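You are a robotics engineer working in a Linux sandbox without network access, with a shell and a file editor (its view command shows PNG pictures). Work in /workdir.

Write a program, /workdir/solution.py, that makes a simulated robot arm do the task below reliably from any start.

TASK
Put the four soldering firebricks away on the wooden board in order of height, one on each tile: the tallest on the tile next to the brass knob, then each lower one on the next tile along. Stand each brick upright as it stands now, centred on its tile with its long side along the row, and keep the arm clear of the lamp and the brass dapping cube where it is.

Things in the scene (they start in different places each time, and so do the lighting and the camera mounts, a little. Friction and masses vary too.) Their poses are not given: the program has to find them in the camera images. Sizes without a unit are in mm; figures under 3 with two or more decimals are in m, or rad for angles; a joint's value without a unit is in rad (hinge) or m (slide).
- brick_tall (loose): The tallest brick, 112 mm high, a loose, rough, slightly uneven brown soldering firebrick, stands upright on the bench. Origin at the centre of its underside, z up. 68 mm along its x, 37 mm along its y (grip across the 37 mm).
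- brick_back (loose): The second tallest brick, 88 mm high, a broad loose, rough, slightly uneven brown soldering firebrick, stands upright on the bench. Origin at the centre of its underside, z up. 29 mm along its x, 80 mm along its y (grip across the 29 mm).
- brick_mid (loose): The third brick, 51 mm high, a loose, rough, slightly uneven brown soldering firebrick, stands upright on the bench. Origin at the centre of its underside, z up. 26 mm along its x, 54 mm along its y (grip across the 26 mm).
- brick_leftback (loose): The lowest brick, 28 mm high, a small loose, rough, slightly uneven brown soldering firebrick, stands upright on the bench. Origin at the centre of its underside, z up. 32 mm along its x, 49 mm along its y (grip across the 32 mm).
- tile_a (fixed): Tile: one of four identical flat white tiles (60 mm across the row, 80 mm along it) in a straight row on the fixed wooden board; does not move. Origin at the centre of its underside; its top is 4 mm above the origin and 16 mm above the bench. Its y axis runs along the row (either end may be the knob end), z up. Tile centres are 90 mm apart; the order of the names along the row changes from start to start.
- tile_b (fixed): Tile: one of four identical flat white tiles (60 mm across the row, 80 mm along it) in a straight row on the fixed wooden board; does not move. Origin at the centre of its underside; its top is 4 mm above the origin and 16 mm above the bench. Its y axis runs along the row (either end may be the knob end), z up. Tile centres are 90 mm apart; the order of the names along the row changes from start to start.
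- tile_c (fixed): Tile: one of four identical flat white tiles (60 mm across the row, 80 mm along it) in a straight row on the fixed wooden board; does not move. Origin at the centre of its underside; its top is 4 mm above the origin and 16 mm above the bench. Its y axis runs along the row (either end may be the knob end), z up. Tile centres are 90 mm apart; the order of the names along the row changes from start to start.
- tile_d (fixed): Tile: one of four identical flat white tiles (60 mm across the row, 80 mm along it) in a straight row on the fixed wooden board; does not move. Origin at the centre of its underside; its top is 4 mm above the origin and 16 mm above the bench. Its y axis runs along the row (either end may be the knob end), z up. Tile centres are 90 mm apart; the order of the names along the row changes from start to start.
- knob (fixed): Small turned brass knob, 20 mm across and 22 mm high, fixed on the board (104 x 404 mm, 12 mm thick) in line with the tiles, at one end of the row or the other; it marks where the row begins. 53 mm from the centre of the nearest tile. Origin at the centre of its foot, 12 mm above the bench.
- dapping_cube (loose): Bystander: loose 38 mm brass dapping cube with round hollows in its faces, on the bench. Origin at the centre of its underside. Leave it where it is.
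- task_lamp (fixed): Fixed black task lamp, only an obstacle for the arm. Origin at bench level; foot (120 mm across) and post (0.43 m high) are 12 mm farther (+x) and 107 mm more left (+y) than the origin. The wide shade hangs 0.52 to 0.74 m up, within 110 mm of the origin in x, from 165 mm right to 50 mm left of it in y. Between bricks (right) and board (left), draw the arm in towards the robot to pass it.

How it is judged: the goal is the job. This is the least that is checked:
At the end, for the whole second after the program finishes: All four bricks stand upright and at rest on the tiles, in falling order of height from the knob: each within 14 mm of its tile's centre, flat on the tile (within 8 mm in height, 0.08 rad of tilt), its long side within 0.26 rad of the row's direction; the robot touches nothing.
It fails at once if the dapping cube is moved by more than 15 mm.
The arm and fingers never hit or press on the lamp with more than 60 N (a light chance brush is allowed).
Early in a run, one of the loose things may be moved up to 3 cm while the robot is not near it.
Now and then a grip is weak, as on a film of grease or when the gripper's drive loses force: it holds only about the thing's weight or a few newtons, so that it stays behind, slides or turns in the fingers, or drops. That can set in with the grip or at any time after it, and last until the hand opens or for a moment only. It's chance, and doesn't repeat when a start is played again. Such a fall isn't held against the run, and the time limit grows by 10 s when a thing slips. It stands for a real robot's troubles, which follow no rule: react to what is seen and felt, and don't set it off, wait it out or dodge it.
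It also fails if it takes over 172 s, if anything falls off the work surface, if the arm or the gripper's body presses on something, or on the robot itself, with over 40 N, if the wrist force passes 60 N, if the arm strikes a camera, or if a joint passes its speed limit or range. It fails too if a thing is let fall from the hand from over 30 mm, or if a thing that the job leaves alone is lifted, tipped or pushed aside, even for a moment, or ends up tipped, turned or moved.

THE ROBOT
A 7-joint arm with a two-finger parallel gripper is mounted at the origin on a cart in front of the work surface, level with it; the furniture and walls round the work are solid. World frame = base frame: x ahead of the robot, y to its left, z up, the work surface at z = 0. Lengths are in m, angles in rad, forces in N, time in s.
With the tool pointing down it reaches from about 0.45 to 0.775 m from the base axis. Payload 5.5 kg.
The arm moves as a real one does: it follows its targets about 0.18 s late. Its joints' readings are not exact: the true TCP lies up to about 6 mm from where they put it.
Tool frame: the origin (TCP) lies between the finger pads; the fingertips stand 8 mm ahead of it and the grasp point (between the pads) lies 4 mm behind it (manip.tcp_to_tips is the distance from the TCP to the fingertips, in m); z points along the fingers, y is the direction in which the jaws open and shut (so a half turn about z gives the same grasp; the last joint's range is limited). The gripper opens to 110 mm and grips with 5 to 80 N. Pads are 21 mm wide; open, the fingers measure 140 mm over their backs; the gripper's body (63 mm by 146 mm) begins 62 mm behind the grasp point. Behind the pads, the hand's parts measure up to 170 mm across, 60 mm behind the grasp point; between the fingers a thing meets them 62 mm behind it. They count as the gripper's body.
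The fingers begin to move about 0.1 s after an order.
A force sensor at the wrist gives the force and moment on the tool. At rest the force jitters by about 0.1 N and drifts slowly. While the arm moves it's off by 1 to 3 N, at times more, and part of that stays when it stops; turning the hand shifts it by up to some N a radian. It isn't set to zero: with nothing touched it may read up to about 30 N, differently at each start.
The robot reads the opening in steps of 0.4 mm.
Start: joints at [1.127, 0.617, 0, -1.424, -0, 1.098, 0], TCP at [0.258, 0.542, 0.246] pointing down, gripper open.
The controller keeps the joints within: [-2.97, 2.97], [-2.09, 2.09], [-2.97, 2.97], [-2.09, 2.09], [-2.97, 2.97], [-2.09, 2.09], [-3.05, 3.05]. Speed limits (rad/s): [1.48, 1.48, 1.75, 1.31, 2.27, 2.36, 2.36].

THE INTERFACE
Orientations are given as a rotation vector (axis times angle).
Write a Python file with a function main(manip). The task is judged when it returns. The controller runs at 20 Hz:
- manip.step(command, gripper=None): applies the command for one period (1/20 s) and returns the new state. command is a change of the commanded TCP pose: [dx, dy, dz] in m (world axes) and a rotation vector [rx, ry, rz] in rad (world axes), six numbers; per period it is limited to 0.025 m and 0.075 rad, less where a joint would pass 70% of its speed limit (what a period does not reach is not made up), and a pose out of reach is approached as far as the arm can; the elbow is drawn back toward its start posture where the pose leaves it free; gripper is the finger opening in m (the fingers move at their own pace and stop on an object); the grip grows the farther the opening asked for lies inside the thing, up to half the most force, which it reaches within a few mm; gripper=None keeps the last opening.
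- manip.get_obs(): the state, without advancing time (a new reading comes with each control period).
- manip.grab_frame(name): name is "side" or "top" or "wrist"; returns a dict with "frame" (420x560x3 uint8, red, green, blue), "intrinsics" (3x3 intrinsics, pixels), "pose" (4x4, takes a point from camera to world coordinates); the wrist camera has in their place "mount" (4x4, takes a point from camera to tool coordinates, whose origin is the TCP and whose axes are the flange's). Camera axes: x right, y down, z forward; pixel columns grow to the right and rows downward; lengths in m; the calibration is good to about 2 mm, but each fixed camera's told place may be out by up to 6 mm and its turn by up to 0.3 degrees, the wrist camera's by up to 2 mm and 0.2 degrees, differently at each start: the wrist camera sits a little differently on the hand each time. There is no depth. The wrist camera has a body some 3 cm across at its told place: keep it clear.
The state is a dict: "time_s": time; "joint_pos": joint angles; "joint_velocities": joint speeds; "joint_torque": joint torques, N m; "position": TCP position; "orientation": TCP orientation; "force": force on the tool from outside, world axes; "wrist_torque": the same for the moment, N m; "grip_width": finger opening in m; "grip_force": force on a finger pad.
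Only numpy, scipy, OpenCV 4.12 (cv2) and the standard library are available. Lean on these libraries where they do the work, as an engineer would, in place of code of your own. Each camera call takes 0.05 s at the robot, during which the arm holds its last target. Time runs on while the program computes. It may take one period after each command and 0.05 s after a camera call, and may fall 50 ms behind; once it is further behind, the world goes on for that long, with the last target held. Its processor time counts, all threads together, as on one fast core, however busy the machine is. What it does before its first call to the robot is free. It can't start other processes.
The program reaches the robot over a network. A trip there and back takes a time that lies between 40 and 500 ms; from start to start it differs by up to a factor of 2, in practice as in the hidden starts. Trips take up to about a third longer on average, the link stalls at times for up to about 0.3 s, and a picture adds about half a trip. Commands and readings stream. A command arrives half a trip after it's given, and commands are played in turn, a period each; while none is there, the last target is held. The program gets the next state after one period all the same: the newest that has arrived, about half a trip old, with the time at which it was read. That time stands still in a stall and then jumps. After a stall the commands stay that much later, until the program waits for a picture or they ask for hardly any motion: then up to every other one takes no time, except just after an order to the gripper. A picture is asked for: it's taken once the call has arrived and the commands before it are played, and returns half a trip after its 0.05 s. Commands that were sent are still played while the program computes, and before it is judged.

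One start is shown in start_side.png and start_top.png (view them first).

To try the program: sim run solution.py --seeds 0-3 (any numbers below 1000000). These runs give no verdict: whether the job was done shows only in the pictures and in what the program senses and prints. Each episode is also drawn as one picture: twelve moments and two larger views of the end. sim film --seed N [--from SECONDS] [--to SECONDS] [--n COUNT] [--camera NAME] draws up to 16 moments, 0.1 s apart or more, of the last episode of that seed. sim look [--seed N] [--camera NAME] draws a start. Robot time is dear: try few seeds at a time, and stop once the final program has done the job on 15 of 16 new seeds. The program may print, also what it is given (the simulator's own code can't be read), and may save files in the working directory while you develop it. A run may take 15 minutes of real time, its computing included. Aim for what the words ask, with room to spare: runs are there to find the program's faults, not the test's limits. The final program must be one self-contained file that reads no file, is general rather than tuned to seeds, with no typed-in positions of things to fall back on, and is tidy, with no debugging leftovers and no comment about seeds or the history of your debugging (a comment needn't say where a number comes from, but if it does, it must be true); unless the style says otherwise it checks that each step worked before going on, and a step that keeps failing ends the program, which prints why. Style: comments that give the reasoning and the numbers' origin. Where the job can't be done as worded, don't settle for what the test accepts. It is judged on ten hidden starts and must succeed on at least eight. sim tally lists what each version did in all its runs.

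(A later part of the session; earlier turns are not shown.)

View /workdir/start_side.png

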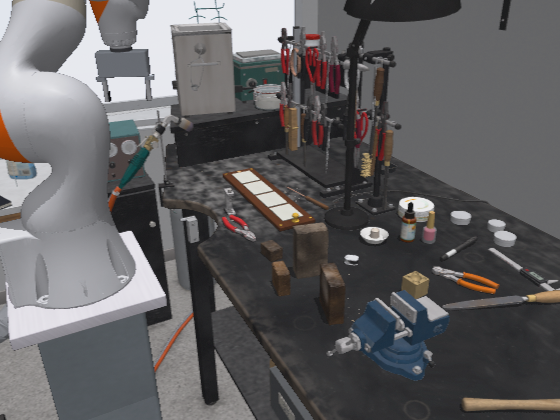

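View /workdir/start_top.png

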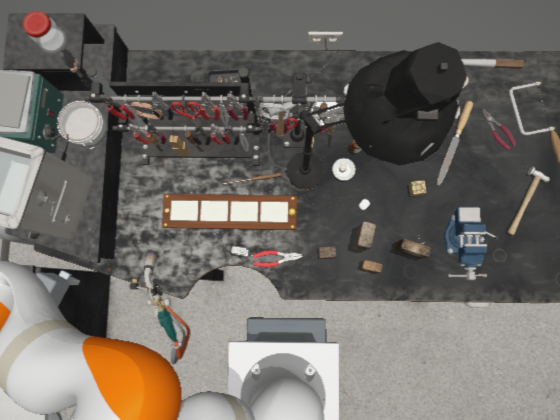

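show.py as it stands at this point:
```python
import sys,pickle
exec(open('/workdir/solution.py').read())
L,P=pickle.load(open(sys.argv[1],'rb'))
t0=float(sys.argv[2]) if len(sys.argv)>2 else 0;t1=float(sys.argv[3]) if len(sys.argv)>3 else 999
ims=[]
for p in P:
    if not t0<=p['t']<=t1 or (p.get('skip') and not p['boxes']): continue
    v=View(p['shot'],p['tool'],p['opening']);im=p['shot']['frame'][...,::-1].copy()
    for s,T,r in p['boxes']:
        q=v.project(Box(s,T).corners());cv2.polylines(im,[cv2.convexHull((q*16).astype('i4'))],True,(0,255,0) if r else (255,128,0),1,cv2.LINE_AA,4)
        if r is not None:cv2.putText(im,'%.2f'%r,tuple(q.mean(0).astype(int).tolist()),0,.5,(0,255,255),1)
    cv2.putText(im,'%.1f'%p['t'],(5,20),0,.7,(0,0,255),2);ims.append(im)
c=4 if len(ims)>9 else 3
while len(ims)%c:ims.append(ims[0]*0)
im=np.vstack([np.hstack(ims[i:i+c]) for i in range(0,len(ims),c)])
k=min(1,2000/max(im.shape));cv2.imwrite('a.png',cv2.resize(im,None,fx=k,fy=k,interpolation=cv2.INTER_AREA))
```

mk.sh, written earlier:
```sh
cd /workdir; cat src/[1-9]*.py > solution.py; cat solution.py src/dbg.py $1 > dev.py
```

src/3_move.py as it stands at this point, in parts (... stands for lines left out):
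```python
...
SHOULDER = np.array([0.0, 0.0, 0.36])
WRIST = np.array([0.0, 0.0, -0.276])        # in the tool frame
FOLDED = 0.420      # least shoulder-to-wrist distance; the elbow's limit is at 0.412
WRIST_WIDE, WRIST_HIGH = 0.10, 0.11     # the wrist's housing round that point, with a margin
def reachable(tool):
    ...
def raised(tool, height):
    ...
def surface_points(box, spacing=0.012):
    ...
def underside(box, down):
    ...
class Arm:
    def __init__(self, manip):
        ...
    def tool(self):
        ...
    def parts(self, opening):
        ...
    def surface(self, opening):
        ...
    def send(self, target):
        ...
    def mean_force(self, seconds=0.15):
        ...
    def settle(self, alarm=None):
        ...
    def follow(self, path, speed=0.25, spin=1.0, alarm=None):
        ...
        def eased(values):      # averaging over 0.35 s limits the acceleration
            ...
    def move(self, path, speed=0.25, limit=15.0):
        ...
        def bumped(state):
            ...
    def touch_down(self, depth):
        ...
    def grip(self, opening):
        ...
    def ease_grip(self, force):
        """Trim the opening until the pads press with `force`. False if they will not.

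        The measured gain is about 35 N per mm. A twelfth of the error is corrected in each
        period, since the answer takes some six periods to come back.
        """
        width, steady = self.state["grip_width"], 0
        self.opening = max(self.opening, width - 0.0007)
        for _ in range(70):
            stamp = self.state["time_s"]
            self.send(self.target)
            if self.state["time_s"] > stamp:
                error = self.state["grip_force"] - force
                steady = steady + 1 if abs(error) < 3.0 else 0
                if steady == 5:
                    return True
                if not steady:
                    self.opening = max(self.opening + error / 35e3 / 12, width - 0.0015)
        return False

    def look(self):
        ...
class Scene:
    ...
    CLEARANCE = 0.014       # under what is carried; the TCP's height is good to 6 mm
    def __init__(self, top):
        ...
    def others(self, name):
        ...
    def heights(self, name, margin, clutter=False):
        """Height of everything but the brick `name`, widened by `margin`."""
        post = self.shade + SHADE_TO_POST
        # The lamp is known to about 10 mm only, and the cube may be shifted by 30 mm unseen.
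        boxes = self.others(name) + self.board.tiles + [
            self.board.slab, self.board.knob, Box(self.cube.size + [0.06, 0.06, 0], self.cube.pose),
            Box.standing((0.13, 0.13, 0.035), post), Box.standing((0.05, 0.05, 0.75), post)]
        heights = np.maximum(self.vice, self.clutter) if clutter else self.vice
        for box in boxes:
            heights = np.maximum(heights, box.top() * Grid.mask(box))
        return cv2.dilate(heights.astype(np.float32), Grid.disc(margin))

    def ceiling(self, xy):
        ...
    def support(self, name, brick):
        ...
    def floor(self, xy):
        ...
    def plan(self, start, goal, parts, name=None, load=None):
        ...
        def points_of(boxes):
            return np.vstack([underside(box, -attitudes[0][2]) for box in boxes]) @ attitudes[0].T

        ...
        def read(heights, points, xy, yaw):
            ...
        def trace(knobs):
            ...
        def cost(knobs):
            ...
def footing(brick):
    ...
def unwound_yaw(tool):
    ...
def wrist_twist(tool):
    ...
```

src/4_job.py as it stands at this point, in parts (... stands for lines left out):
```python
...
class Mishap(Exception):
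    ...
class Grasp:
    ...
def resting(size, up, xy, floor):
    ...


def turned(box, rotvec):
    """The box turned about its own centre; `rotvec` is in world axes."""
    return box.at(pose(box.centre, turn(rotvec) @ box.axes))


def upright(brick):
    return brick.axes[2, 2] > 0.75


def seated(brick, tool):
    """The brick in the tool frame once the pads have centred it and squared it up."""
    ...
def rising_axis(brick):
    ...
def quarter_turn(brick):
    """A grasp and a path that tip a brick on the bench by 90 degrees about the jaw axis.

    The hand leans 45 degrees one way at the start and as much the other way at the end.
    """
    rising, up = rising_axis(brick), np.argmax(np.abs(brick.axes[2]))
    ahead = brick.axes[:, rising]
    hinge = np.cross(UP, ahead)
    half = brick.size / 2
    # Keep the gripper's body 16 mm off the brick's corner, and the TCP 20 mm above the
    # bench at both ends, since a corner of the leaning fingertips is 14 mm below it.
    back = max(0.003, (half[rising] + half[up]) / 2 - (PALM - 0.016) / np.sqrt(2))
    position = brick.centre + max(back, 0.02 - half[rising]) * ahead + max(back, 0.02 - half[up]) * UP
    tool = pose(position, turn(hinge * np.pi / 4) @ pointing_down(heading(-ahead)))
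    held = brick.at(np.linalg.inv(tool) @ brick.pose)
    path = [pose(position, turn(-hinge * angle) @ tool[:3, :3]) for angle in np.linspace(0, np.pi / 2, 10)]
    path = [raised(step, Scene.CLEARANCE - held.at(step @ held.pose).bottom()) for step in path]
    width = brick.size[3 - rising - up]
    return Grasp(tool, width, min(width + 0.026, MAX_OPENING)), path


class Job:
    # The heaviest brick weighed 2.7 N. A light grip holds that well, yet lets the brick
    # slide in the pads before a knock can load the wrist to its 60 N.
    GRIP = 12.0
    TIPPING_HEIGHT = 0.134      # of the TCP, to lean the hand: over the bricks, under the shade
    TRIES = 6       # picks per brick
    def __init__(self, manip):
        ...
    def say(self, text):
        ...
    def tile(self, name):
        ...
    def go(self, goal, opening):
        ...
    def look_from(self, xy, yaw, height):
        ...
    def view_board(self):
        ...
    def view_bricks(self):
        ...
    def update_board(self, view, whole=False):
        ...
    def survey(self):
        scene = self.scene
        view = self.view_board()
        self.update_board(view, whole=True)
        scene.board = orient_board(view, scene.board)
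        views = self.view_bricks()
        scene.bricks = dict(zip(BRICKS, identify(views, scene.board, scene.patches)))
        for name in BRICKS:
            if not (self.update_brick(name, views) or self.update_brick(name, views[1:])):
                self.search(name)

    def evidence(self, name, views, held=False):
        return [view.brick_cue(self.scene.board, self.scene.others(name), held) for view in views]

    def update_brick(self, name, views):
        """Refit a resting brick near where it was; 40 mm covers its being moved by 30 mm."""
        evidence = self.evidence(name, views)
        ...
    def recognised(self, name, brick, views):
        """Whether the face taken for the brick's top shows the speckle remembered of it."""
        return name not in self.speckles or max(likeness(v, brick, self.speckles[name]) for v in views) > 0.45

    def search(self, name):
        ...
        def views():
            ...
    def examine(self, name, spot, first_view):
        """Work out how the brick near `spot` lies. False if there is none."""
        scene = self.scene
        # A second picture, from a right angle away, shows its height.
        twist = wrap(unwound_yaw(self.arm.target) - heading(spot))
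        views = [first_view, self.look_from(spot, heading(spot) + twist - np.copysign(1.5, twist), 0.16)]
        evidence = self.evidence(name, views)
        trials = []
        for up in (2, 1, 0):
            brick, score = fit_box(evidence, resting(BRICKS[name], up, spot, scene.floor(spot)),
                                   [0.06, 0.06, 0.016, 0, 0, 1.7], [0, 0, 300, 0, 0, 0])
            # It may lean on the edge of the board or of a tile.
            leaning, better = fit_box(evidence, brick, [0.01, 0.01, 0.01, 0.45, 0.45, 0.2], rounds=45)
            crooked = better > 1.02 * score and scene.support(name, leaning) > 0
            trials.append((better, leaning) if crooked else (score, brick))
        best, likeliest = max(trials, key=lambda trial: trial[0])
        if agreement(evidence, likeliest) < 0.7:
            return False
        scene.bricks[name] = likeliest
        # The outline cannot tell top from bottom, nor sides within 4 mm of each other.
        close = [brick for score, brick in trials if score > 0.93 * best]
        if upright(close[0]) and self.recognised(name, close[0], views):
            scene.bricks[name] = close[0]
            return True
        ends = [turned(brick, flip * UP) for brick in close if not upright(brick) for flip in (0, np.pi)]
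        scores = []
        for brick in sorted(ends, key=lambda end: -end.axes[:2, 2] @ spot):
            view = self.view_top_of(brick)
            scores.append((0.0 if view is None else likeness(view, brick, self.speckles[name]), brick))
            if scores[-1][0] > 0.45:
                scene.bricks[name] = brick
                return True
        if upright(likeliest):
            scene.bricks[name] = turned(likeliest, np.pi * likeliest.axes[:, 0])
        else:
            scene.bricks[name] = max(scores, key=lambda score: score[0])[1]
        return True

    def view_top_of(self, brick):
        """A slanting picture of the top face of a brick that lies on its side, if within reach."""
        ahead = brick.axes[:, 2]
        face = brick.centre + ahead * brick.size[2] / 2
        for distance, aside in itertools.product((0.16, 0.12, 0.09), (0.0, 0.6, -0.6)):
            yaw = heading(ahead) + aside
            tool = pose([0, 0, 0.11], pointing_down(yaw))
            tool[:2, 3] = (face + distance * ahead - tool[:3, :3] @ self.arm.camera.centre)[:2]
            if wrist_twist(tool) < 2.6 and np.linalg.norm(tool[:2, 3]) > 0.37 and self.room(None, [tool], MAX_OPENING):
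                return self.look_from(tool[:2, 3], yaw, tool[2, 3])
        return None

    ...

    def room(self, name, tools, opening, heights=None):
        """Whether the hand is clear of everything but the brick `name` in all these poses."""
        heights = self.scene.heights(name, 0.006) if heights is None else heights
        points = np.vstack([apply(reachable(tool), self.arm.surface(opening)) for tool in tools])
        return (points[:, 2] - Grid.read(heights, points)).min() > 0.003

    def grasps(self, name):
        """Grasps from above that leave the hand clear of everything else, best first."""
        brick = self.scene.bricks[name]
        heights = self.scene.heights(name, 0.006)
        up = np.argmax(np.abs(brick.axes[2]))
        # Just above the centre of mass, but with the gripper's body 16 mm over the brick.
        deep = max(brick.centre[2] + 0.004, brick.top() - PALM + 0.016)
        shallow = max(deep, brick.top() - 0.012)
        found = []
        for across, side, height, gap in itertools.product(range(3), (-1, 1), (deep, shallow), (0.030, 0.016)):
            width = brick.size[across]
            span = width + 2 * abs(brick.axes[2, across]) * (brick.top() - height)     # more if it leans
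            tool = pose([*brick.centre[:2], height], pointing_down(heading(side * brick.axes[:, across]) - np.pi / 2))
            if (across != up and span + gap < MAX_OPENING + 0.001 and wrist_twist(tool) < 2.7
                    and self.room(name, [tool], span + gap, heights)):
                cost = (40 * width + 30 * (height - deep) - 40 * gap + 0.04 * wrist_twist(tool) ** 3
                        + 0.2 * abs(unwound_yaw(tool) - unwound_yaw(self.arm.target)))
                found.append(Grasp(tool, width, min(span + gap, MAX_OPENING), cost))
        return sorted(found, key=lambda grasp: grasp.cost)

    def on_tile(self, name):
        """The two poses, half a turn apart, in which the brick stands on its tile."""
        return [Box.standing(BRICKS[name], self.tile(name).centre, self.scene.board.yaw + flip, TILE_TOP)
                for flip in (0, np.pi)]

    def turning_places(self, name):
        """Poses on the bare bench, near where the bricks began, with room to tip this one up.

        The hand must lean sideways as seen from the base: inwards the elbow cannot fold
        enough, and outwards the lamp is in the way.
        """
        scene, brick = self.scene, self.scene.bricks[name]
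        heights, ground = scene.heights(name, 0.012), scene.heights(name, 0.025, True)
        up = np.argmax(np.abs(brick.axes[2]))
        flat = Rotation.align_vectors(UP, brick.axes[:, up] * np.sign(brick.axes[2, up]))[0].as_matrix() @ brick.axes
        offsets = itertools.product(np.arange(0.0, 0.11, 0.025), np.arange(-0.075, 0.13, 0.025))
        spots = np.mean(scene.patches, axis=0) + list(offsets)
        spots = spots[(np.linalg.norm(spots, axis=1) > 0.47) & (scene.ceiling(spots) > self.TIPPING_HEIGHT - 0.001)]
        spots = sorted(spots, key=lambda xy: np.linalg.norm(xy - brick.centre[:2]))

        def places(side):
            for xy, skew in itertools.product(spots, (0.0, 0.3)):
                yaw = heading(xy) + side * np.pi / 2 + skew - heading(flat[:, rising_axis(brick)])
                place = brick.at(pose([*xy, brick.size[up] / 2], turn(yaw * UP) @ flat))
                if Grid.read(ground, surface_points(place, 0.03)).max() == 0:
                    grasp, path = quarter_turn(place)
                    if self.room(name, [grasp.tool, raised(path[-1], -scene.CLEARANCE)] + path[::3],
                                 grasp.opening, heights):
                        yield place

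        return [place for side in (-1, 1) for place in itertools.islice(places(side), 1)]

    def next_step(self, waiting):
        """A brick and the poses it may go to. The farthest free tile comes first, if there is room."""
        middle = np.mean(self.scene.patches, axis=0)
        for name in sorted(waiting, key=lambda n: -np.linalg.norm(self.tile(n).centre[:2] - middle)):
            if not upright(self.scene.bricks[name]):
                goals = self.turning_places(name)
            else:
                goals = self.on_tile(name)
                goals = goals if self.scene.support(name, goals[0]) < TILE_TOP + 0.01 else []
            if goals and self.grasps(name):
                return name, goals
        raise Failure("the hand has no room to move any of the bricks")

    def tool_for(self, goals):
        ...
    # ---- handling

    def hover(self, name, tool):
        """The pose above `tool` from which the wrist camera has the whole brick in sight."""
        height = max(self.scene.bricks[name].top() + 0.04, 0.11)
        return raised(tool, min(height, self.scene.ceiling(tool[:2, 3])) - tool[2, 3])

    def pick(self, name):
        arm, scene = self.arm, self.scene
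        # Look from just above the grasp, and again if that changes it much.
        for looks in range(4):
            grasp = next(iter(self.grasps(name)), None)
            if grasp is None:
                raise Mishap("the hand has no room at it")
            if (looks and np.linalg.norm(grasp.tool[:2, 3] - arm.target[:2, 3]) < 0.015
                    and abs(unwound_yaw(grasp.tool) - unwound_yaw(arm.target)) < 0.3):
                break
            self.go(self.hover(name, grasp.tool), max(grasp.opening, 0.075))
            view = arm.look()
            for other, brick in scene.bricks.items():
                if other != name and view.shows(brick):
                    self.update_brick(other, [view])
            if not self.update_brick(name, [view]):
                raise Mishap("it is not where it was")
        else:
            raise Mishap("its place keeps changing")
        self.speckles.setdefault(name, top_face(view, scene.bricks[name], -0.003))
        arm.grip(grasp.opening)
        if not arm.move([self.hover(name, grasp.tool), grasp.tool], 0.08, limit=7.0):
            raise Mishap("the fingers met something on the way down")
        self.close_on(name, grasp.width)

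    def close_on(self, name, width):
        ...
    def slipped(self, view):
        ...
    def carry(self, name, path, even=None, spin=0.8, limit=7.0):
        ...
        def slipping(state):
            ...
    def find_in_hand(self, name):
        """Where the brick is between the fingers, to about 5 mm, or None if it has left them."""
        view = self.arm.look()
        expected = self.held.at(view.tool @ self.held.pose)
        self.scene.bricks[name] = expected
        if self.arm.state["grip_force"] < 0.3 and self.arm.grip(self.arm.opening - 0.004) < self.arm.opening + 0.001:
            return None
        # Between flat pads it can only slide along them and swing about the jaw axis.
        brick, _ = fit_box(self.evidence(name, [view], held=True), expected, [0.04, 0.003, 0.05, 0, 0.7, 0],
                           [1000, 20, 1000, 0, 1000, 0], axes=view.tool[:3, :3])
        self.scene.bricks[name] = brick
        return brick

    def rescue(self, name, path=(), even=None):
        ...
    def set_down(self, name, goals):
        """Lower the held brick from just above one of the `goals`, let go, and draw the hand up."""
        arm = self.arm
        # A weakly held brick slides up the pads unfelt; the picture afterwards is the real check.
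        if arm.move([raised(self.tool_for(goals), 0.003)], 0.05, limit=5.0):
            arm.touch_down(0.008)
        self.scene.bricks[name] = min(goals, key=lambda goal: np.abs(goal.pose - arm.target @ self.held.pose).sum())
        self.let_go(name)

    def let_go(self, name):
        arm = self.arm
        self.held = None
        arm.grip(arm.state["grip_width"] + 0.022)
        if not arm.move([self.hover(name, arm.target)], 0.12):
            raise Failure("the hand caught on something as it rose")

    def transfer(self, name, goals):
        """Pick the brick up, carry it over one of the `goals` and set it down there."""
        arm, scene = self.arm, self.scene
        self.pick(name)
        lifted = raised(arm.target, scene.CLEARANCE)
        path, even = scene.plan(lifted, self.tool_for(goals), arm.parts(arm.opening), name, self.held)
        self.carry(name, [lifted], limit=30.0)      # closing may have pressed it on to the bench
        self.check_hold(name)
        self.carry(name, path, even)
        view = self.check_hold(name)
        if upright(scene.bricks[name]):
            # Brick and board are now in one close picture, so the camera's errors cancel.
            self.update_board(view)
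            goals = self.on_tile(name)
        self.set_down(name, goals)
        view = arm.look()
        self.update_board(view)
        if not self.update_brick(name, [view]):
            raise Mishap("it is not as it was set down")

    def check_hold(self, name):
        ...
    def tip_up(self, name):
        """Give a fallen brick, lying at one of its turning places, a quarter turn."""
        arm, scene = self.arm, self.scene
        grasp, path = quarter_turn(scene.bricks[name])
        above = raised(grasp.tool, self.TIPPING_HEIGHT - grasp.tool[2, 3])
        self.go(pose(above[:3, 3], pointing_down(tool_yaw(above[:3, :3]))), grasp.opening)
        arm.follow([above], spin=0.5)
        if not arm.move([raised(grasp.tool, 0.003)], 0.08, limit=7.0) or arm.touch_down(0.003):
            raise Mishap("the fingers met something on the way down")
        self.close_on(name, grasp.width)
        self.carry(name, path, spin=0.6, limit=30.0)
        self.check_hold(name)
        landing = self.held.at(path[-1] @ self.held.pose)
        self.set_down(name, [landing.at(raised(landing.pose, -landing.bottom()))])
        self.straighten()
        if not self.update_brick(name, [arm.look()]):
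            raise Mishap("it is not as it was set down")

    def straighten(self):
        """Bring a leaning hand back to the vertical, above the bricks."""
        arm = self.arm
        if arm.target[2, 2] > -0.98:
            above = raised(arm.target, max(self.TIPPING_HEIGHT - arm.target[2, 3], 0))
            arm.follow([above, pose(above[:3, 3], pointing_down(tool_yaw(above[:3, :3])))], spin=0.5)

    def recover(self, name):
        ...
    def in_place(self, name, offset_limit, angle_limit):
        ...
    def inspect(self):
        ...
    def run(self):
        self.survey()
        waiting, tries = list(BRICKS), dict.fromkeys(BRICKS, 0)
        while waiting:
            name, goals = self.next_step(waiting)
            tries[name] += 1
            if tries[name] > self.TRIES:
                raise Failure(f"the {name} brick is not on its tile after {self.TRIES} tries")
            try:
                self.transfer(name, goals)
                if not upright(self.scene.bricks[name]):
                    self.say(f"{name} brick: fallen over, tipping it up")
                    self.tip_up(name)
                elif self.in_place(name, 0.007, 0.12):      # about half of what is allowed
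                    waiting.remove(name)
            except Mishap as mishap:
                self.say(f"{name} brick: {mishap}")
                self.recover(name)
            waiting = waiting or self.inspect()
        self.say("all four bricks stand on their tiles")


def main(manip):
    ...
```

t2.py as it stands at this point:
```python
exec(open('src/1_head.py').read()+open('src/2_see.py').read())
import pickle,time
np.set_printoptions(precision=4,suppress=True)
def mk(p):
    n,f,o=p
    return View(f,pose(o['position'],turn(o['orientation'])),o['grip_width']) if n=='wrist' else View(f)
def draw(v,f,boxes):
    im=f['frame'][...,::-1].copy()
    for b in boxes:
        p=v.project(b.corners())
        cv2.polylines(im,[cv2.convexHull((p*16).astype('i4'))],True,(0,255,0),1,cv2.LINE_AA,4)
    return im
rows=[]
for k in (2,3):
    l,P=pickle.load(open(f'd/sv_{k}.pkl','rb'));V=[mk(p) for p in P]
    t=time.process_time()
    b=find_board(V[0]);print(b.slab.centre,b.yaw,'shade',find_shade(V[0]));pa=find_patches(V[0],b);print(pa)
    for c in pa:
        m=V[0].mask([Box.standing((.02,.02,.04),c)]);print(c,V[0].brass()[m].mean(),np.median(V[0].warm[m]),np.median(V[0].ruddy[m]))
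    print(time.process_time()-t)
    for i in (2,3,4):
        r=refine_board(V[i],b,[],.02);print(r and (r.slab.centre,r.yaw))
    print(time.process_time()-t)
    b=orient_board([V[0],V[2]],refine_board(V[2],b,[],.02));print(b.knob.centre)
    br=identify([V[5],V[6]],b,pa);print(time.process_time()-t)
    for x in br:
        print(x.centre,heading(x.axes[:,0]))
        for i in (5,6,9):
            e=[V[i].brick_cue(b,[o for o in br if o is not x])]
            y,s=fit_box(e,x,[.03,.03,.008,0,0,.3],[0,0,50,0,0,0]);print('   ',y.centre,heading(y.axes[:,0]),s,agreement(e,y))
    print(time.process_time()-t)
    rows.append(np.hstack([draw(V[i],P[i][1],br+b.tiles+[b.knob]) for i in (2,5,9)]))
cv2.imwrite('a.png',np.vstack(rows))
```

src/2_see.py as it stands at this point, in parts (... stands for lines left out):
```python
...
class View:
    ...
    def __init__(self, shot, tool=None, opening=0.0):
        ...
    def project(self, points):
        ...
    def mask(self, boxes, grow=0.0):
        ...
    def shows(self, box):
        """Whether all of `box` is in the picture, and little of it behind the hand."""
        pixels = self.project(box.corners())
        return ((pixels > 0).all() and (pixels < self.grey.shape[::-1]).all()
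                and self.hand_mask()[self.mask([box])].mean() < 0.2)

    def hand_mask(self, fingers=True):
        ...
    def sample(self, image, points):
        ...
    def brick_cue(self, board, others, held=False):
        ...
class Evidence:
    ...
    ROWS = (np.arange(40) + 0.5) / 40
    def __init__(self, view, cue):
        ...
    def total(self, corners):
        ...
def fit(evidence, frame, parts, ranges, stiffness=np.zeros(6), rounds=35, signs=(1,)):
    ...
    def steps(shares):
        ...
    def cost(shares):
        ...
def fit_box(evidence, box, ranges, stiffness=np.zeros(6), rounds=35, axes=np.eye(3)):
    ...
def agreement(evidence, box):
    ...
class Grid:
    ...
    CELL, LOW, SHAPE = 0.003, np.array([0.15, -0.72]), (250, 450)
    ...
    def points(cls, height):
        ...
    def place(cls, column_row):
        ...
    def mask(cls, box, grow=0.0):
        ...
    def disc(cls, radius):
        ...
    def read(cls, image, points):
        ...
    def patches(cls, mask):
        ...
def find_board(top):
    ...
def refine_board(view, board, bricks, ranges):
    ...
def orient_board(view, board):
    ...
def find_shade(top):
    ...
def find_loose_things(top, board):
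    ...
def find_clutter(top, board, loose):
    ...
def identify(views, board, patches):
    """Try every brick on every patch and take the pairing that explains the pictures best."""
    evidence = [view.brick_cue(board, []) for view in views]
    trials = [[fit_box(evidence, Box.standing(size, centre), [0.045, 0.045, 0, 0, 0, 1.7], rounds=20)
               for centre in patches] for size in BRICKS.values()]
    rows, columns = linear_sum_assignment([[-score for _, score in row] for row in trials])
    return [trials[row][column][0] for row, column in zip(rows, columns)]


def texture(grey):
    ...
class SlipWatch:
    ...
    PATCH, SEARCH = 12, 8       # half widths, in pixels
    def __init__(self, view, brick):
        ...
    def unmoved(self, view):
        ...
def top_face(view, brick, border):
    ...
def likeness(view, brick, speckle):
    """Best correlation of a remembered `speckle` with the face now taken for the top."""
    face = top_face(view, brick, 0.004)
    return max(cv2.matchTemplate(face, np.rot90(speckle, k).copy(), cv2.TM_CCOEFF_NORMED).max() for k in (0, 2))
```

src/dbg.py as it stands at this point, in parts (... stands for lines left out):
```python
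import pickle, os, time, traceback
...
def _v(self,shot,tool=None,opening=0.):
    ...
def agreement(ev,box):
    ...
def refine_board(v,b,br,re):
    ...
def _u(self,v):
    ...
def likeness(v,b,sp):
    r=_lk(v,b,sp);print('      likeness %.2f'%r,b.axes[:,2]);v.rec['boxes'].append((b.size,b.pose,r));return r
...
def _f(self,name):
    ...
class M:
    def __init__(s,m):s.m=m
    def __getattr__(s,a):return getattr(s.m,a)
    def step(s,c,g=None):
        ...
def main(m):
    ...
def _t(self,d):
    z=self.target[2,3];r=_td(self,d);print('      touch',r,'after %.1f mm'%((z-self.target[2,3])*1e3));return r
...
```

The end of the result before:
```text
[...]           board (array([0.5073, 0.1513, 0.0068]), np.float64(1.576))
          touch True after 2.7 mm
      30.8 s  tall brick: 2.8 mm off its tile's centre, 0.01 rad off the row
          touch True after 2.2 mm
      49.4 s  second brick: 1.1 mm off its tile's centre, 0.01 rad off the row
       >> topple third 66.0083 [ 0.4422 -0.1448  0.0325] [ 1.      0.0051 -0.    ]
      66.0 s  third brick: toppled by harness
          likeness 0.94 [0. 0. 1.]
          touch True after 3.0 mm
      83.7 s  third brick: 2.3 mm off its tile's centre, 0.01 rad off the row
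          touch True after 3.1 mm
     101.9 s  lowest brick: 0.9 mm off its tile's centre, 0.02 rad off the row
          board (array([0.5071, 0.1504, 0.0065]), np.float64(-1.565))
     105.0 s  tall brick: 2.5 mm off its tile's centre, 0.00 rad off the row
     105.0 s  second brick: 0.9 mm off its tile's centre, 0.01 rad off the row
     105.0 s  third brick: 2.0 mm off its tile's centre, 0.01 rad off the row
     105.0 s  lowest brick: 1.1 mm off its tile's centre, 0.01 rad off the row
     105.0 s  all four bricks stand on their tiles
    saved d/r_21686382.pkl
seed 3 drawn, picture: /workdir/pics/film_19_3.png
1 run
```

```bash
cd /workdir; python3 show.py d/r_21674375.pkl 20 50; sim film --seed 1 --from 20 --to 37 --n 12 --camera side
```

View /workdir/a.png

```text
picture: /workdir/pics/part_3_1.png
```

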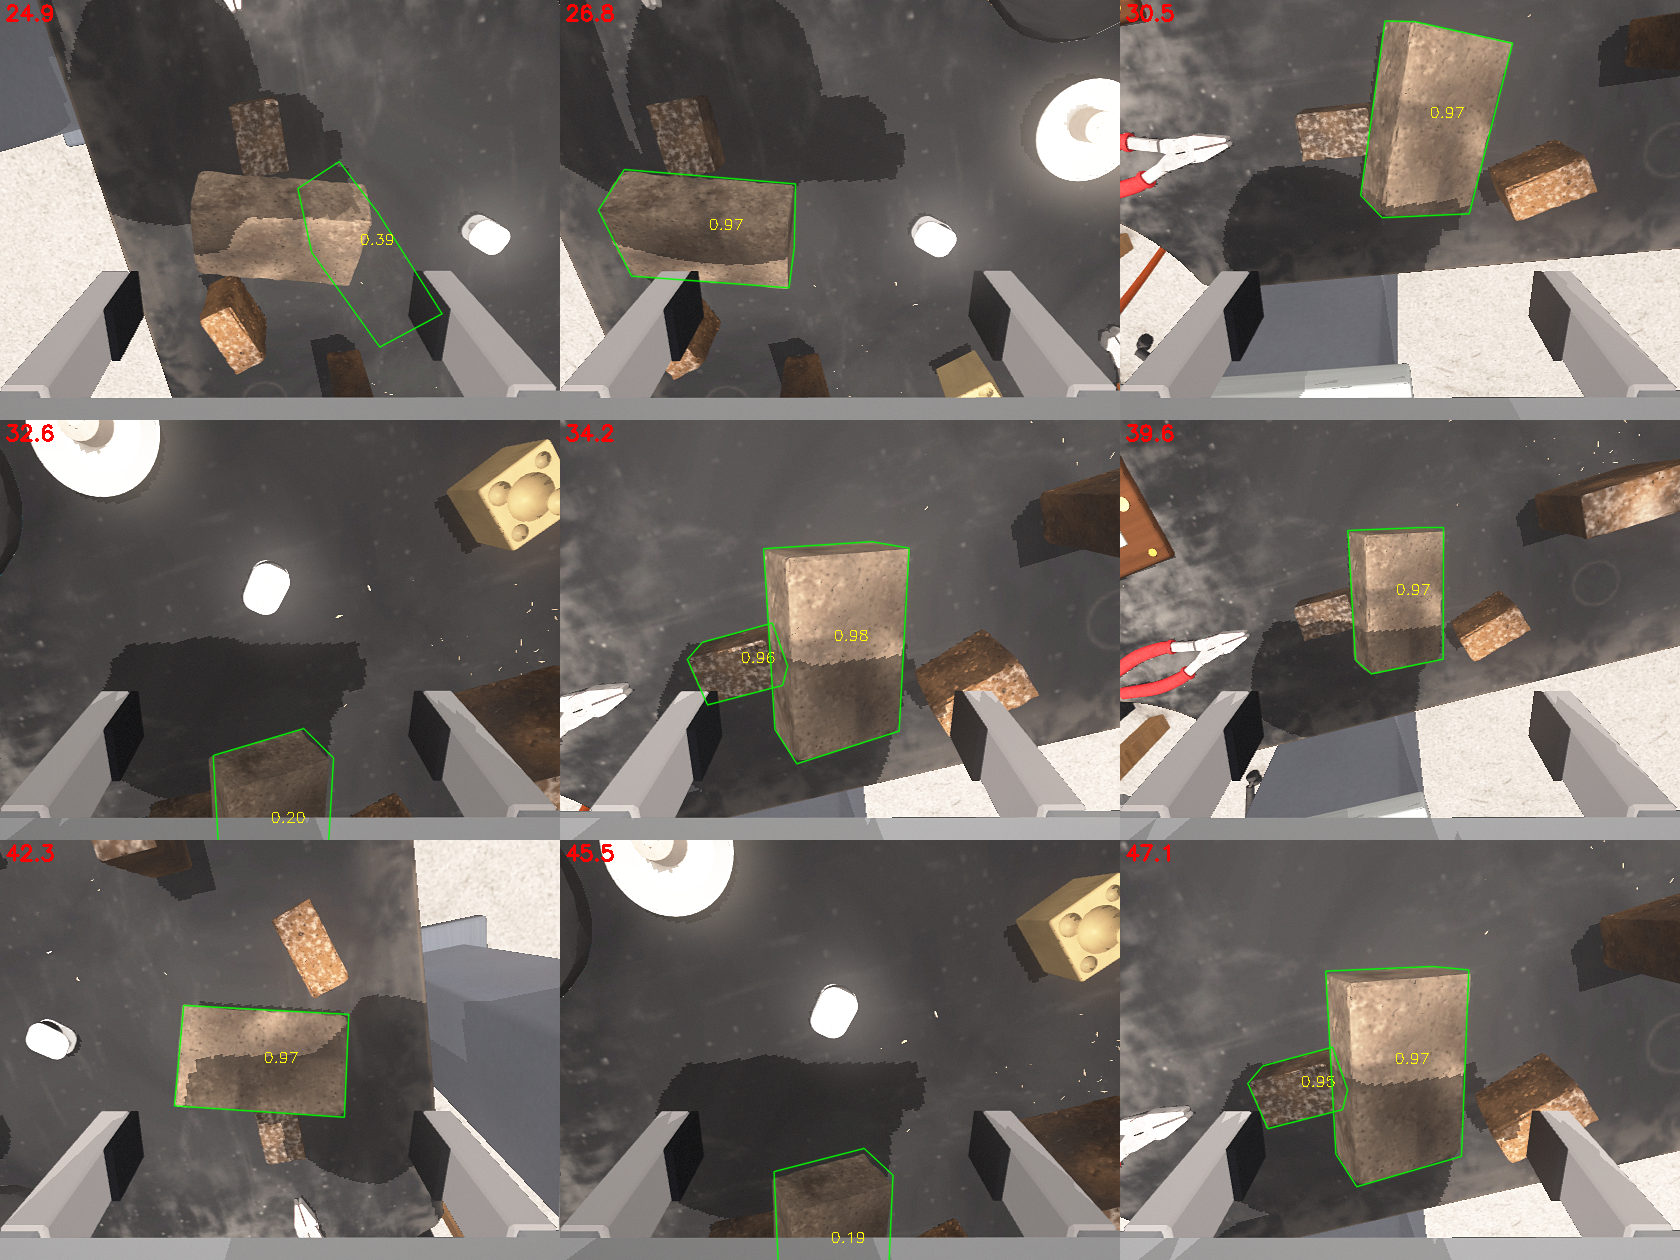

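```bash
cd /workdir; python3 - <<'E'
s=open('src/3_move.py').read()
s=s.replace('''Box.standing((0.05, 0.05, 0.75), post)]''','''Box.standing((0.05, 0.05, 0.75), post),
            block((post[0] + 0.02, 1.0), (-0.2 + post[1], 1.0), (0, 0.5))]      # the tool racks behind it''')
s=s.replace('''            return np.vstack([underside(box, -attitudes[0][2]) for box in boxes]) @ attitudes[0].T
''','''            alike = np.abs(attitudes[0] - attitudes[1]).max() < 0.08
            return np.vstack([underside(box, -attitude[2]) @ attitude.T
                              for attitude in attitudes[:1 if alike else 2] for box in boxes])
''')
open('src/3_move.py','w').write(s)
s=open('src/4_job.py').read()
s=s.replace("[0.01, 0.01, 0.01, 0.45, 0.45, 0.2]","[0.012, 0.012, 0.016, 0.6, 0.6, 0.2]")
s=s.replace("# It may lean on the edge of the board or of a tile.","# It may lean on the edge of the board or of a tile, or on another brick.")
s=s.replace("scores.append((0.0 if view is None else","scores.append((0.35 if view is None else")
a=s.index('        # Just above the centre of mass');b=s.index('    def on_tile')
s=s[:a]+'''        normal = brick.axes[:, up] * np.sign(brick.axes[2, up])
        # Just above the centre of mass, but with the gripper's body 16 mm over the brick.
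        deep = max(0.004, brick.size[up] / 2 - PALM + 0.016)
        shallow = max(deep, brick.size[up] / 2 - 0.012)
        found = []
        for across, side, rise, gap in itertools.product(range(3), (-1, 1), (deep, shallow), (0.030, 0.016)):
            # The hand leans as the brick does.
            jaws, width = side * brick.axes[:, across], brick.size[across]
            tool = pose(brick.centre + rise * normal, np.column_stack([np.cross(normal, jaws), jaws, -normal]))
            if (across != up and width + gap < MAX_OPENING + 0.001 and wrist_twist(tool) < 2.7
                    and self.room(name, [tool, backed_off(tool, 0.04)], width + gap, heights)):
                cost = (40 * width + 30 * (rise - deep) - 40 * gap + 0.04 * wrist_twist(tool) ** 3
                        + 0.2 * abs(unwound_yaw(tool) - unwound_yaw(self.arm.target)))
                found.append(Grasp(tool, width, min(width + gap, MAX_OPENING), cost))
        return sorted(found, key=lambda grasp: grasp.cost)

'''+s[b:]
s=s.replace('''def upright(brick):''','''def backed_off(tool, distance):
    return tool @ pose([0, 0, -distance])


def plumb(tool):
    return pose(tool[:3, 3], pointing_down(tool_yaw(tool[:3, :3])))


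def upright(brick):''')
s=s.replace("self.go(self.hover(name, grasp.tool), max(","self.go(plumb(self.hover(name, grasp.tool)), max(")
s=s.replace('''        if not arm.move([self.hover(name, grasp.tool), grasp.tool], 0.08, limit=7.0):''','''        # Come in along the fingers, from where their tips are still clear of the brick.
        outside = backed_off(grasp.tool, scene.bricks[name].top() - grasp.tool[2, 3] + TIPS + 0.01)
        if not arm.move([self.hover(name, outside), outside, grasp.tool], 0.08, limit=7.0):''')
s=s.replace("self.go(pose(above[:3, 3], pointing_down(tool_yaw(above[:3, :3]))), grasp.opening)","self.go(plumb(above), grasp.opening)")
s=s.replace("[above, pose(above[:3, 3], pointing_down(tool_yaw(above[:3, :3])))]","[above, plumb(above)]")
s=s.replace("        arm.follow([above], spin=0.5)","        arm.follow([above], spin=0.6)").replace("plumb(above)], spin=0.5","plumb(above)], spin=0.6")
open('src/4_job.py','w').write(s)
E
cat > src/tip.py <<'E'
# harness: lay one brick on its side with the hand, then make the program look for it
DONE=[];_tr=Job.transfer;_ra=rising_axis
def _t2(self,name,goals):
    global rising_axis,upright
    if name!=WHO or DONE:return _tr(self,name,goals)
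    DONE.append(1);_up=upright
    rising_axis=lambda b:AX;upright=lambda b:False
    _tr(self,name,self.turning_places(name));old=self.scene.bricks[name];self.tip_up(name)
    rising_axis=_ra;upright=_up;print('   >> laid',self.scene.bricks[name].axes[:,2],self.scene.bricks[name].centre)
    self.scene.bricks[name]=old
    raise Mishap('laid down by harness')
Job.transfer=_t2
E
sh mk.sh src/topple.py; echo "WHO='second';WHERE=-.26;SIGN=-1" >> dev.py;  sim run dev.py --seeds 3;sh mk.sh src/tip.py; echo "WHO='third';AX=1" >> dev.py;  sim run dev.py --seeds 1
```

```text
seed 3: ran (155.81 s, 4.79 s of it while the program computed)
  peaks (forces smoothed over 0.04 s; joint_speed as a share of its limit): {'wrist_N': 23.77, 'joint_speed': 0.52}
  printed:
          board (array([0.5073, 0.1513, 0.0068]), np.float64(1.576))
          touch True after 2.7 mm
      30.4 s  tall brick: 2.9 mm off its tile's centre, 0.02 rad off the row
       >> topple second 45.625 [ 0.3974 -0.1183  0.0513] [-0.9817 -0.1893  0.0215]
      45.6 s  second brick: toppled by harness
          likeness 0.13 [0.9825 0.1864 0.    ]
      71.8 s  second brick: fallen over, tipping it up
          touch False after 3.0 mm
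          touch True after 1.2 mm
          touch True after 2.5 mm
     112.8 s  second brick: 3.4 mm off its tile's centre, 0.00 rad off the row
          touch True after 2.6 mm
     132.1 s  third brick: 2.8 mm off its tile's centre, 0.00 rad off the row
          touch True after 3.2 mm
     150.9 s  lowest brick: 2.3 mm off its tile's centre, 0.03 rad off the row
          board (array([0.5074, 0.1504, 0.006 ]), np.float64(-1.566))
     154.2 s  tall brick: 2.8 mm off its tile's centre, 0.00 rad off the row
     154.2 s  second brick: 1.3 mm off its tile's centre, 0.01 rad off the row
     154.2 s  third brick: 1.5 mm off its tile's centre, 0.01 rad off the row
     154.2 s  lowest brick: 2.4 mm off its tile's centre, 0.01 rad off the row
     154.2 s  all four bricks stand on their tiles
    saved d/r_21710365.pkl
seed 3 drawn, picture: /workdir/pics/film_20_3.png
1 run
seed 1: stopped at 172.01 s: out of time (172.01 s, 3.75 s of it while the program computed)
  peaks (forces smoothed over 0.04 s; joint_speed as a share of its limit): {'wrist_N': 28.1, 'joint_speed': 0.51}
  printed:
          board (array([0.5187, 0.1918, 0.0061]), np.float64(1.649))
      16.4 s  tall brick: the grip does not come to its force
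          likeness 0.85 [0. 0. 1.]
          touch True after 2.5 mm
      38.5 s  tall brick: 2.9 mm off its tile's centre, 0.01 rad off the row
          board None
          touch True after 3.0 mm
      59.8 s  second brick: 3.5 mm off its tile's centre, 0.00 rad off the row
          touch True after 2.6 mm
          board None
          touch False after 3.0 mm
       >> laid [-0.1706 -0.9853 -0.0001] [ 0.4802 -0.2225  0.013 ]
     100.8 s  third brick: laid down by harness
          likeness 0.68 [-0.1907 -0.9817  0.    ]
          board None
     121.9 s  third brick: fallen over, tipping it up
          touch False after 3.0 mm
          touch True after 3.0 mm
          touch True after 2.9 mm
     166.8 s  third brick: 3.0 mm off its tile's centre, 0.01 rad off the row
    saved d/r_21728314.pkl
seed 1 drawn, picture: /workdir/pics/film_21_1.png
1 run
```

```bash
cd /workdir; python3 - <<'E'
def sub(s,a,b,n=1):
    assert s.count(a)>=1,a
    return s.replace(a,b)
s=open('src/2_see.py').read()
s=sub(s,'''        """Whether all of `box` is in the picture, and little of it behind the hand."""
        pixels = self.project(box.corners())
        return ((pixels > 0).all() and (pixels < self.grey.shape[::-1]).all()
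                and self.hand_mask()[self.mask([box])].mean() < 0.2)''','''        """Whether most of `box` is in the picture and not behind the hand."""
        area = cv2.contourArea(cv2.convexHull(self.project(box.corners()).astype(np.float32)))
        return (self.mask([box]) & ~self.hand_mask()).sum() > 0.75 * area''')
s=sub(s,"[0.045, 0.045, 0, 0, 0, 1.7], rounds=20","[0.05, 0.05, 0, 0, 0, 1.7], rounds=22")
open('src/2_see.py','w').write(s)
s=open('src/3_move.py').read()
s=sub(s,'''        width, steady = self.state["grip_width"], 0
''','''        width, steady, slack = self.state["grip_width"], 0, 0
''')
s=sub(s,'''                if steady == 5:
                    return True
''','''                slack = slack + 1 if error <= -3.0 else 0
                if steady == 5 or slack == 20:
                    return steady == 5
''')
open('src/3_move.py','w').write(s)
s=open('src/4_job.py').read()
a=s.index("        views = self.view_bricks()\n");b=s.index("    def evidence")
s=s[:a]+'''        for _ in range(2):
            views = self.view_bricks()
            scene.bricks = dict(zip(BRICKS, identify(views, scene.board, scene.patches)))
            # The later picture alone must do if a brick was moved between the two.
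            if all([self.update_brick(name, views) or self.update_brick(name, views[1:]) for name in BRICKS]):
                break
        else:
            raise Failure("the wrist camera does not show four upright bricks")
        for name, brick in scene.bricks.items():
            nearest = min(views, key=lambda view: np.linalg.norm(view.pose[:3, 3] - brick.centre))
            self.speckles[name] = top_face(nearest, brick, -0.003)

    def update_shown(self, view, but=None):
        for name, brick in self.scene.bricks.items():
            if name != but and view.shows(brick):
                self.update_brick(name, [view])

    def review(self, yaw):
        """Look over the bricks still on the bench, in case one was moved while the arm was away."""
        ahead = np.array([np.cos(yaw), np.sin(yaw)])
        self.update_shown(self.look_from(np.mean(self.scene.patches, axis=0) + 0.02 * ahead, yaw, 0.25))

'''+s[b:]
s=sub(s,"return name not in self.speckles or max(","return max(")
s=sub(s,'''            for other, brick in scene.bricks.items():
                if other != name and view.shows(brick):
                    self.update_brick(other, [view])
            if not self.update_brick(name, [view]):
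                raise Mishap("it is not where it was")
''','''            if not self.update_brick(name, [view]):
                raise Mishap("it is not where it was")
            self.update_shown(view, but=name)
''')
s=sub(s,'''        self.speckles.setdefault(name, top_face(view, scene.bricks[name], -0.003))
''','''        if scene.bricks[name].axes[2, 2] > 0.99 and self.recognised(name, scene.bricks[name], [view]):
            self.speckles[name] = top_face(view, scene.bricks[name], -0.003)    # sharper than the survey's
''')
s=sub(s,"def pick(self, name):","def pick(self, name, goals):")
s=sub(s,"self.pick(name)","self.pick(name, goals)")
s=sub(s,"self.grasps(name)","self.grasps(name, goals)")
s=sub(s,'''def grasps(self, name):
        """Grasps from above that leave the hand clear of everything else, best first."""''','''def grasps(self, name, goals):
        """Grasps from above that leave the hand room, here and at one of the `goals`; best first."""''')
s=sub(s,'''            if (across != up and width + gap < MAX_OPENING + 0.001 and wrist_twist(tool) < 2.7
                    and self.room(name, [tool, backed_off(tool, 0.04)], width + gap, heights)):''','''            arrivals = [goal.pose @ np.linalg.inv(brick.pose) @ tool for goal in goals]
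            if (across != up and width + gap < MAX_OPENING + 0.001 and wrist_twist(tool) < 2.7
                    and self.room(name, [tool, backed_off(tool, 0.04)], width + gap, heights)
                    and self.room(name, [min(arrivals, key=wrist_twist)], width + self.RELEASE, heights)):''')
s=sub(s,'["grip_width"] + 0.022','["grip_width"] + self.RELEASE')
s=sub(s,"    TIPPING_HEIGHT = 0.134      # of the TCP, to lean the hand: over the bricks, under the shade\n","    RELEASE = 0.022     # by which the fingers open to let go\n    HOVER = 0.134       # TCP height with the tips over any brick on the bench, the wrist under the shade\n")
s=s.replace("TIPPING_HEIGHT","HOVER")
s=sub(s,"top() + 0.04, 0.11)","top() + 0.04, self.HOVER)")
s=sub(s,"tool = pose([0, 0, 0.11], pointing_down(yaw))","tool = pose([0, 0, self.HOVER], pointing_down(yaw))")
s=sub(s,'''        if self.arm.state["grip_force"] < 0.3 and self.arm.grip(self.arm.opening - 0.004) < self.arm.opening + 0.001:
            return None
''','''        if self.arm.state["grip_force"] < 0.3:      # feel for it by closing a little
            opening = self.arm.opening
            if self.arm.grip(opening - 0.004) < opening - 0.003:
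                return None
            self.arm.opening = opening
''')
s=sub(s,"raised(self.tool_for(goals), 0.003)], 0.05","raised(self.tool_for(goals), 0.004)], 0.05")
s=sub(s,"arm.touch_down(0.008)","arm.touch_down(0.009)")
s=sub(s,'''        # A weakly held brick slides''','''        if arm.state["grip_force"] > 1.5 * self.GRIP:
            arm.ease_grip(self.GRIP)
        # A weakly held brick slides''')
s=sub(s,'''        if not self.update_brick(name, [arm.look()]):
            raise Mishap("it is not as it was set down")
''','''        views = [arm.look()]
        if not self.update_brick(name, views):
            raise Mishap("it is not as it was set down")
        if upright(scene.bricks[name]) and not self.recognised(name, scene.bricks[name], views):
            raise Mishap("the wrong face has come up")
''')
s=sub(s,'''            name, goals = self.next_step(waiting)
''','''            if len(waiting) > 1 and self.scene.floor(self.arm.target[:2, 3]) > 0:
                self.review(unwound_yaw(self.arm.target))
            name, goals = self.next_step(waiting)
''')
open('src/4_job.py','w').write(s)
E
cat >> src/dbg.py <<'E'
_ub=Job.update_brick
def _u2(self,name,views):
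    b=self.scene.bricks[name];r=_ub(self,name,views);d=np.linalg.norm(b.centre-self.scene.bricks[name].centre);ag=views[0].rec['boxes'][-1][2]
    if d>.008 or ag<.85:print('      update %.1f %s %s moved %.0f mm ag %.2f'%(LOG[-1]['time_s'],name,r,d*1e3,ag))
    return r
Job.update_brick=_u2
_pl=Scene.plan
def _p2(self,start,goal,parts,name=None,load=None):
    p,e=_pl(self,start,goal,parts,name,load)
    if load is not None:print('      carry',name,'underside max %.0f'%(1e3*max(load.at(t@load.pose).bottom() for t in p)),'uneven',(~e).sum(),'xmax %.3f'%max(t[0,3] for t in p),'w %.0f'%(LOG[-1]['grip_width']*1e3))
    return p,e
Scene.plan=_p2
E
sed -i "s/print('      touch',r,/(r and 2.5e-3<z-self.target[2,3]<5.5e-3) or print('      touch',r,/; s/print('      likeness %.2f'%r,b.axes\[:,2\]);/r>.7 or print('      likeness %.2f'%r,b.axes[:,2]);/" src/dbg.py
sh mk.sh; sim run dev.py --seeds 10-15
```

```text
seed 10: ran (135.26 s, 3.47 s of it while the program computed)
  peaks (forces smoothed over 0.04 s; joint_speed as a share of its limit): {'wrist_N': 24.76, 'joint_speed': 0.47}
  printed:
          board (array([0.5325, 0.1513, 0.0054]), np.float64(1.491))
          carry tall underside max 47 uneven 0 xmax 0.544 w 37
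      30.2 s  tall brick: 1.5 mm off its tile's centre, 0.01 rad off the row
          carry second underside max 42 uneven 0 xmax 0.533 w 29
          board None
      54.2 s  second brick: 3.6 mm off its tile's centre, 0.00 rad off the row
          carry third underside max 30 uneven 0 xmax 0.527 w 26
      76.0 s  third brick: 8.4 mm off its tile's centre, 0.02 rad off the row
          carry third underside max 30 uneven 0 xmax 0.528 w 26
      94.2 s  third brick: 8.5 mm off its tile's centre, 0.01 rad off the row
          carry third underside max 30 uneven 0 xmax 0.528 w 26
     112.8 s  third brick: 6.3 mm off its tile's centre, 0.01 rad off the row
          carry lowest underside max 30 uneven 0 xmax 0.521 w 32
     130.2 s  lowest brick: 2.5 mm off its tile's centre, 0.00 rad off the row
          board (array([0.5324, 0.1511, 0.0049]), np.float64(-1.651))
     133.6 s  tall brick: 2.2 mm off its tile's centre, 0.01 rad off the row
     133.6 s  second brick: 3.5 mm off its tile's centre, 0.01 rad off the row
     133.6 s  third brick: 2.9 mm off its tile's centre, 0.00 rad off the row
     133.6 s  lowest brick: 5.2 mm off its tile's centre, 0.01 rad off the row
     133.6 s  all four bricks stand on their tiles
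    saved d/r_21753424.pkl
seed 11: ran (100.01 s, 2.49 s of it while the program computed)
  peaks (forces smoothed over 0.04 s; joint_speed as a share of its limit): {'wrist_N': 23.67, 'joint_speed': 0.48}
  printed:
          board (array([0.5069, 0.1638, 0.0061]), np.float64(1.464))
          carry lowest underside max 65 uneven 6 xmax 0.532 w 49
      29.1 s  lowest brick: 1.1 mm off its tile's centre, 0.01 rad off the row
          carry third underside max 48 uneven 0 xmax 0.509 w 25
      52.0 s  third brick: 1.9 mm off its tile's centre, 0.00 rad off the row
          carry second underside max 48 uneven 3 xmax 0.503 w 29
      74.8 s  second brick: 1.8 mm off its tile's centre, 0.00 rad off the row
          carry tall underside max 48 uneven 8 xmax 0.495 w 36
      95.5 s  tall brick: 1.2 mm off its tile's centre, 0.00 rad off the row
          board (array([0.5068, 0.1638, 0.0052]), np.float64(1.466))
      98.4 s  tall brick: 3.7 mm off its tile's centre, 0.00 rad off the row
      98.4 s  second brick: 1.2 mm off its tile's centre, 0.00 rad off the row
      98.4 s  third brick: 0.7 mm off its tile's centre, 0.00 rad off the row
      98.4 s  lowest brick: 0.6 mm off its tile's centre, 0.01 rad off the row
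      98.4 s  all four bricks stand on their tiles
    saved d/r_21752257.pkl
seed 12: ran (100.48 s, 2.44 s of it while the program computed)
  peaks (forces smoothed over 0.04 s; joint_speed as a share of its limit): {'wrist_N': 23.04, 'joint_speed': 0.46}
  printed:
          board (array([0.5127, 0.1905, 0.0077]), np.float64(1.495))
          carry lowest underside max 50 uneven 0 xmax 0.523 w 32
      27.4 s  lowest brick: 1.9 mm off its tile's centre, 0.00 rad off the row
          carry third underside max 50 uneven 0 xmax 0.513 w 26
      51.0 s  third brick: 3.5 mm off its tile's centre, 0.01 rad off the row
          carry second underside max 50 uneven 0 xmax 0.508 w 29
      71.5 s  second brick: 5.4 mm off its tile's centre, 0.00 rad off the row
          carry tall underside max 118 uneven 13 xmax 0.503 w 36
      95.7 s  tall brick: 2.7 mm off its tile's centre, 0.00 rad off the row
          board (array([0.5127, 0.1899, 0.0073]), np.float64(1.494))
      98.9 s  tall brick: 5.1 mm off its tile's centre, 0.00 rad off the row
      98.9 s  second brick: 6.2 mm off its tile's centre, 0.00 rad off the row
      98.9 s  third brick: 1.1 mm off its tile's centre, 0.01 rad off the row
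      98.9 s  lowest brick: 3.0 mm off its tile's centre, 0.04 rad off the row
      98.9 s  all four bricks stand on their tiles
    saved d/r_21750508.pkl
seed 13: ran (151.63 s, 3.96 s of it while the program computed)
  peaks (forces smoothed over 0.04 s; joint_speed as a share of its limit): {'wrist_N': 23.37, 'joint_speed': 0.37}
  printed:
          board (array([0.5313, 0.1835, 0.0075]), np.float64(1.513))
      14.6 s  tall brick: the grip does not come to its force
          carry tall underside max 50 uneven 0 xmax 0.539 w 36
      36.6 s  tall brick: 1.4 mm off its tile's centre, 0.00 rad off the row
          carry second underside max 32 uneven 0 xmax 0.532 w 29
          board None
          update 57.1 second True moved 17 mm ag 0.88
      57.1 s  second brick: 17.9 mm off its tile's centre, 0.00 rad off the row
          update 63.1 tall False moved 0 mm ag 0.71
          likeness 0.17 [0. 0. 1.]
          carry second underside max 142 uneven 0 xmax 0.533 w 29
          unmoved 0.41 of 71 at 69.0 13.187737762928009
          unmoved 0.42 of 71 at 69.2 13.188900500535965
          unmoved 0.42 of 71 at 70.1 13.189885765314102
          unmoved 0.42 of 71 at 71.0 13.190919756889343
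          unmoved 0.42 of 71 at 71.8 13.189603239297867
          unmoved 0.42 of 71 at 72.3 13.189082443714142
          board None
          update 76.7 second True moved 12 mm ag 0.85
      76.7 s  second brick: 11.8 mm off its tile's centre, 0.00 rad off the row
          carry second underside max 32 uneven 0 xmax 0.533 w 29
          board None
          update 94.3 second True moved 16 mm ag 0.89
      94.3 s  second brick: 15.4 mm off its tile's centre, 0.00 rad off the row
          update 100.5 tall False moved 0 mm ag 0.70
          likeness 0.17 [0. 0. 1.]
          carry second underside max 142 uneven 0 xmax 0.534 w 29
          unmoved 0.35 of 71 at 105.2 13.068169802427292
          unmoved 0.39 of 71 at 106.0 13.068128228187561
          unmoved 0.39 of 71 at 106.8 13.06870087981224
          unmoved 0.39 of 71 at 107.6 13.071182817220688
          unmoved 0.39 of 71 at 108.5 13.06754931807518
          unmoved 0.42 of 71 at 109.1 13.068598508834839
          board None
          update 113.6 second True moved 16 mm ag 0.86
     113.6 s  second brick: 14.8 mm off its tile's centre, 0.00 rad off the row
          update 119.9 second True moved 1 mm ag 0.82
          carry second underside max 32 uneven 0 xmax 0.533 w 29
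          board None
          update 131.0 second True moved 14 mm ag 0.88
     131.0 s  second brick: 13.5 mm off its tile's centre, 0.01 rad off the row
          update 137.1 second True moved 16 mm ag 0.86
          update 137.1 tall False moved 0 mm ag 0.72
          update 138.2 second True moved 17 mm ag 0.88
          update 139.2 tall False moved 0 mm ag 0.70
          likeness 0.18 [0. 0. 1.]
          carry second underside max 142 uneven 0 xmax 0.534 w 29
          unmoved 0.00 of 71 at 144.6 10.564903914928436
          in hand (array([  0.8114,   6.5728, -17.334 ]), array([-0.1136, -0.    ,  0.9935]), np.float64(0.00833351996879645)) [0.5341 0.2422 0.0779] 10.564913749694824
     145.2 s  second brick: it slipped or met something
          update 147.2 second True moved 14 mm ag 0.86
    Stopped: the second brick is not on its tile after 6 tries.
    saved d/r_21757293.pkl
seed 14: ran (92.54 s, 2.64 s of it while the program computed)
  peaks (forces smoothed over 0.04 s; joint_speed as a share of its limit): {'wrist_N': 23.87, 'joint_speed': 0.38}
  printed:
          board (array([0.529 , 0.1577, 0.0066]), np.float64(1.632))
          likeness 0.60 [0. 0. 1.]
          carry tall underside max 49 uneven 0 xmax 0.527 w 37
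      27.0 s  tall brick: 0.7 mm off its tile's centre, 0.00 rad off the row
          carry second underside max 31 uneven 0 xmax 0.524 w 29
      50.1 s  second brick: 3.6 mm off its tile's centre, 0.00 rad off the row
          carry third underside max 31 uneven 0 xmax 0.531 w 25
      69.1 s  third brick: 2.7 mm off its tile's centre, 0.01 rad off the row
          carry lowest underside max 31 uneven 0 xmax 0.538 w 32
          update 88.1 lowest True moved 1 mm ag 0.82
      88.1 s  lowest brick: 0.3 mm off its tile's centre, 0.00 rad off the row
          board (array([0.529 , 0.1569, 0.0062]), np.float64(-1.509))
          update 91.0 lowest True moved 4 mm ag 0.84
      91.0 s  tall brick: 3.2 mm off its tile's centre, 0.00 rad off the row
      91.0 s  second brick: 6.1 mm off its tile's centre, 0.00 rad off the row
      91.0 s  third brick: 1.9 mm off its tile's centre, 0.00 rad off the row
      91.0 s  lowest brick: 0.5 mm off its tile's centre, 0.01 rad off the row
      91.0 s  all four bricks stand on their tiles
    saved d/r_21762147.pkl
seed 15: ran (115.87 s, 3.11 s of it while the program computed)
  peaks (forces smoothed over 0.04 s; joint_speed as a share of its limit): {'wrist_N': 20.9, 'joint_speed': 0.45}
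  printed:
          board (array([0.525 , 0.1848, 0.0074]), np.float64(1.468))
          carry lowest underside max 65 uneven 8 xmax 0.554 w 32
          update 29.2 lowest True moved 4 mm ag 0.80
      29.2 s  lowest brick: 2.8 mm off its tile's centre, 0.03 rad off the row
          carry third underside max 31 uneven 0 xmax 0.543 w 26
      53.5 s  third brick: 1.9 mm off its tile's centre, 0.01 rad off the row
          carry second underside max 49 uneven 0 xmax 0.544 w 29
      73.1 s  second brick: 6.1 mm off its tile's centre, 0.00 rad off the row
          carry tall underside max 49 uneven 7 xmax 0.514 w 37
      95.4 s  tall brick: 3.4 mm off its tile's centre, 0.00 rad off the row
          board (array([0.5251, 0.1845, 0.0069]), np.float64(1.469))
          update 98.4 lowest False moved 0 mm ag 0.76
    Stopped: the lowest brick is nowhere to be seen.
    saved d/r_21770747.pkl
seed 10 drawn, picture: /workdir/pics/film_27_10.png
seed 11 drawn, picture: /workdir/pics/film_27_11.png
seed 12 drawn, picture: /workdir/pics/film_27_12.png
seed 13 drawn, picture: /workdir/pics/film_27_13.png
seed 14 drawn, picture: /workdir/pics/film_27_14.png
seed 15 drawn, picture: /workdir/pics/film_27_15.png
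6 run
```

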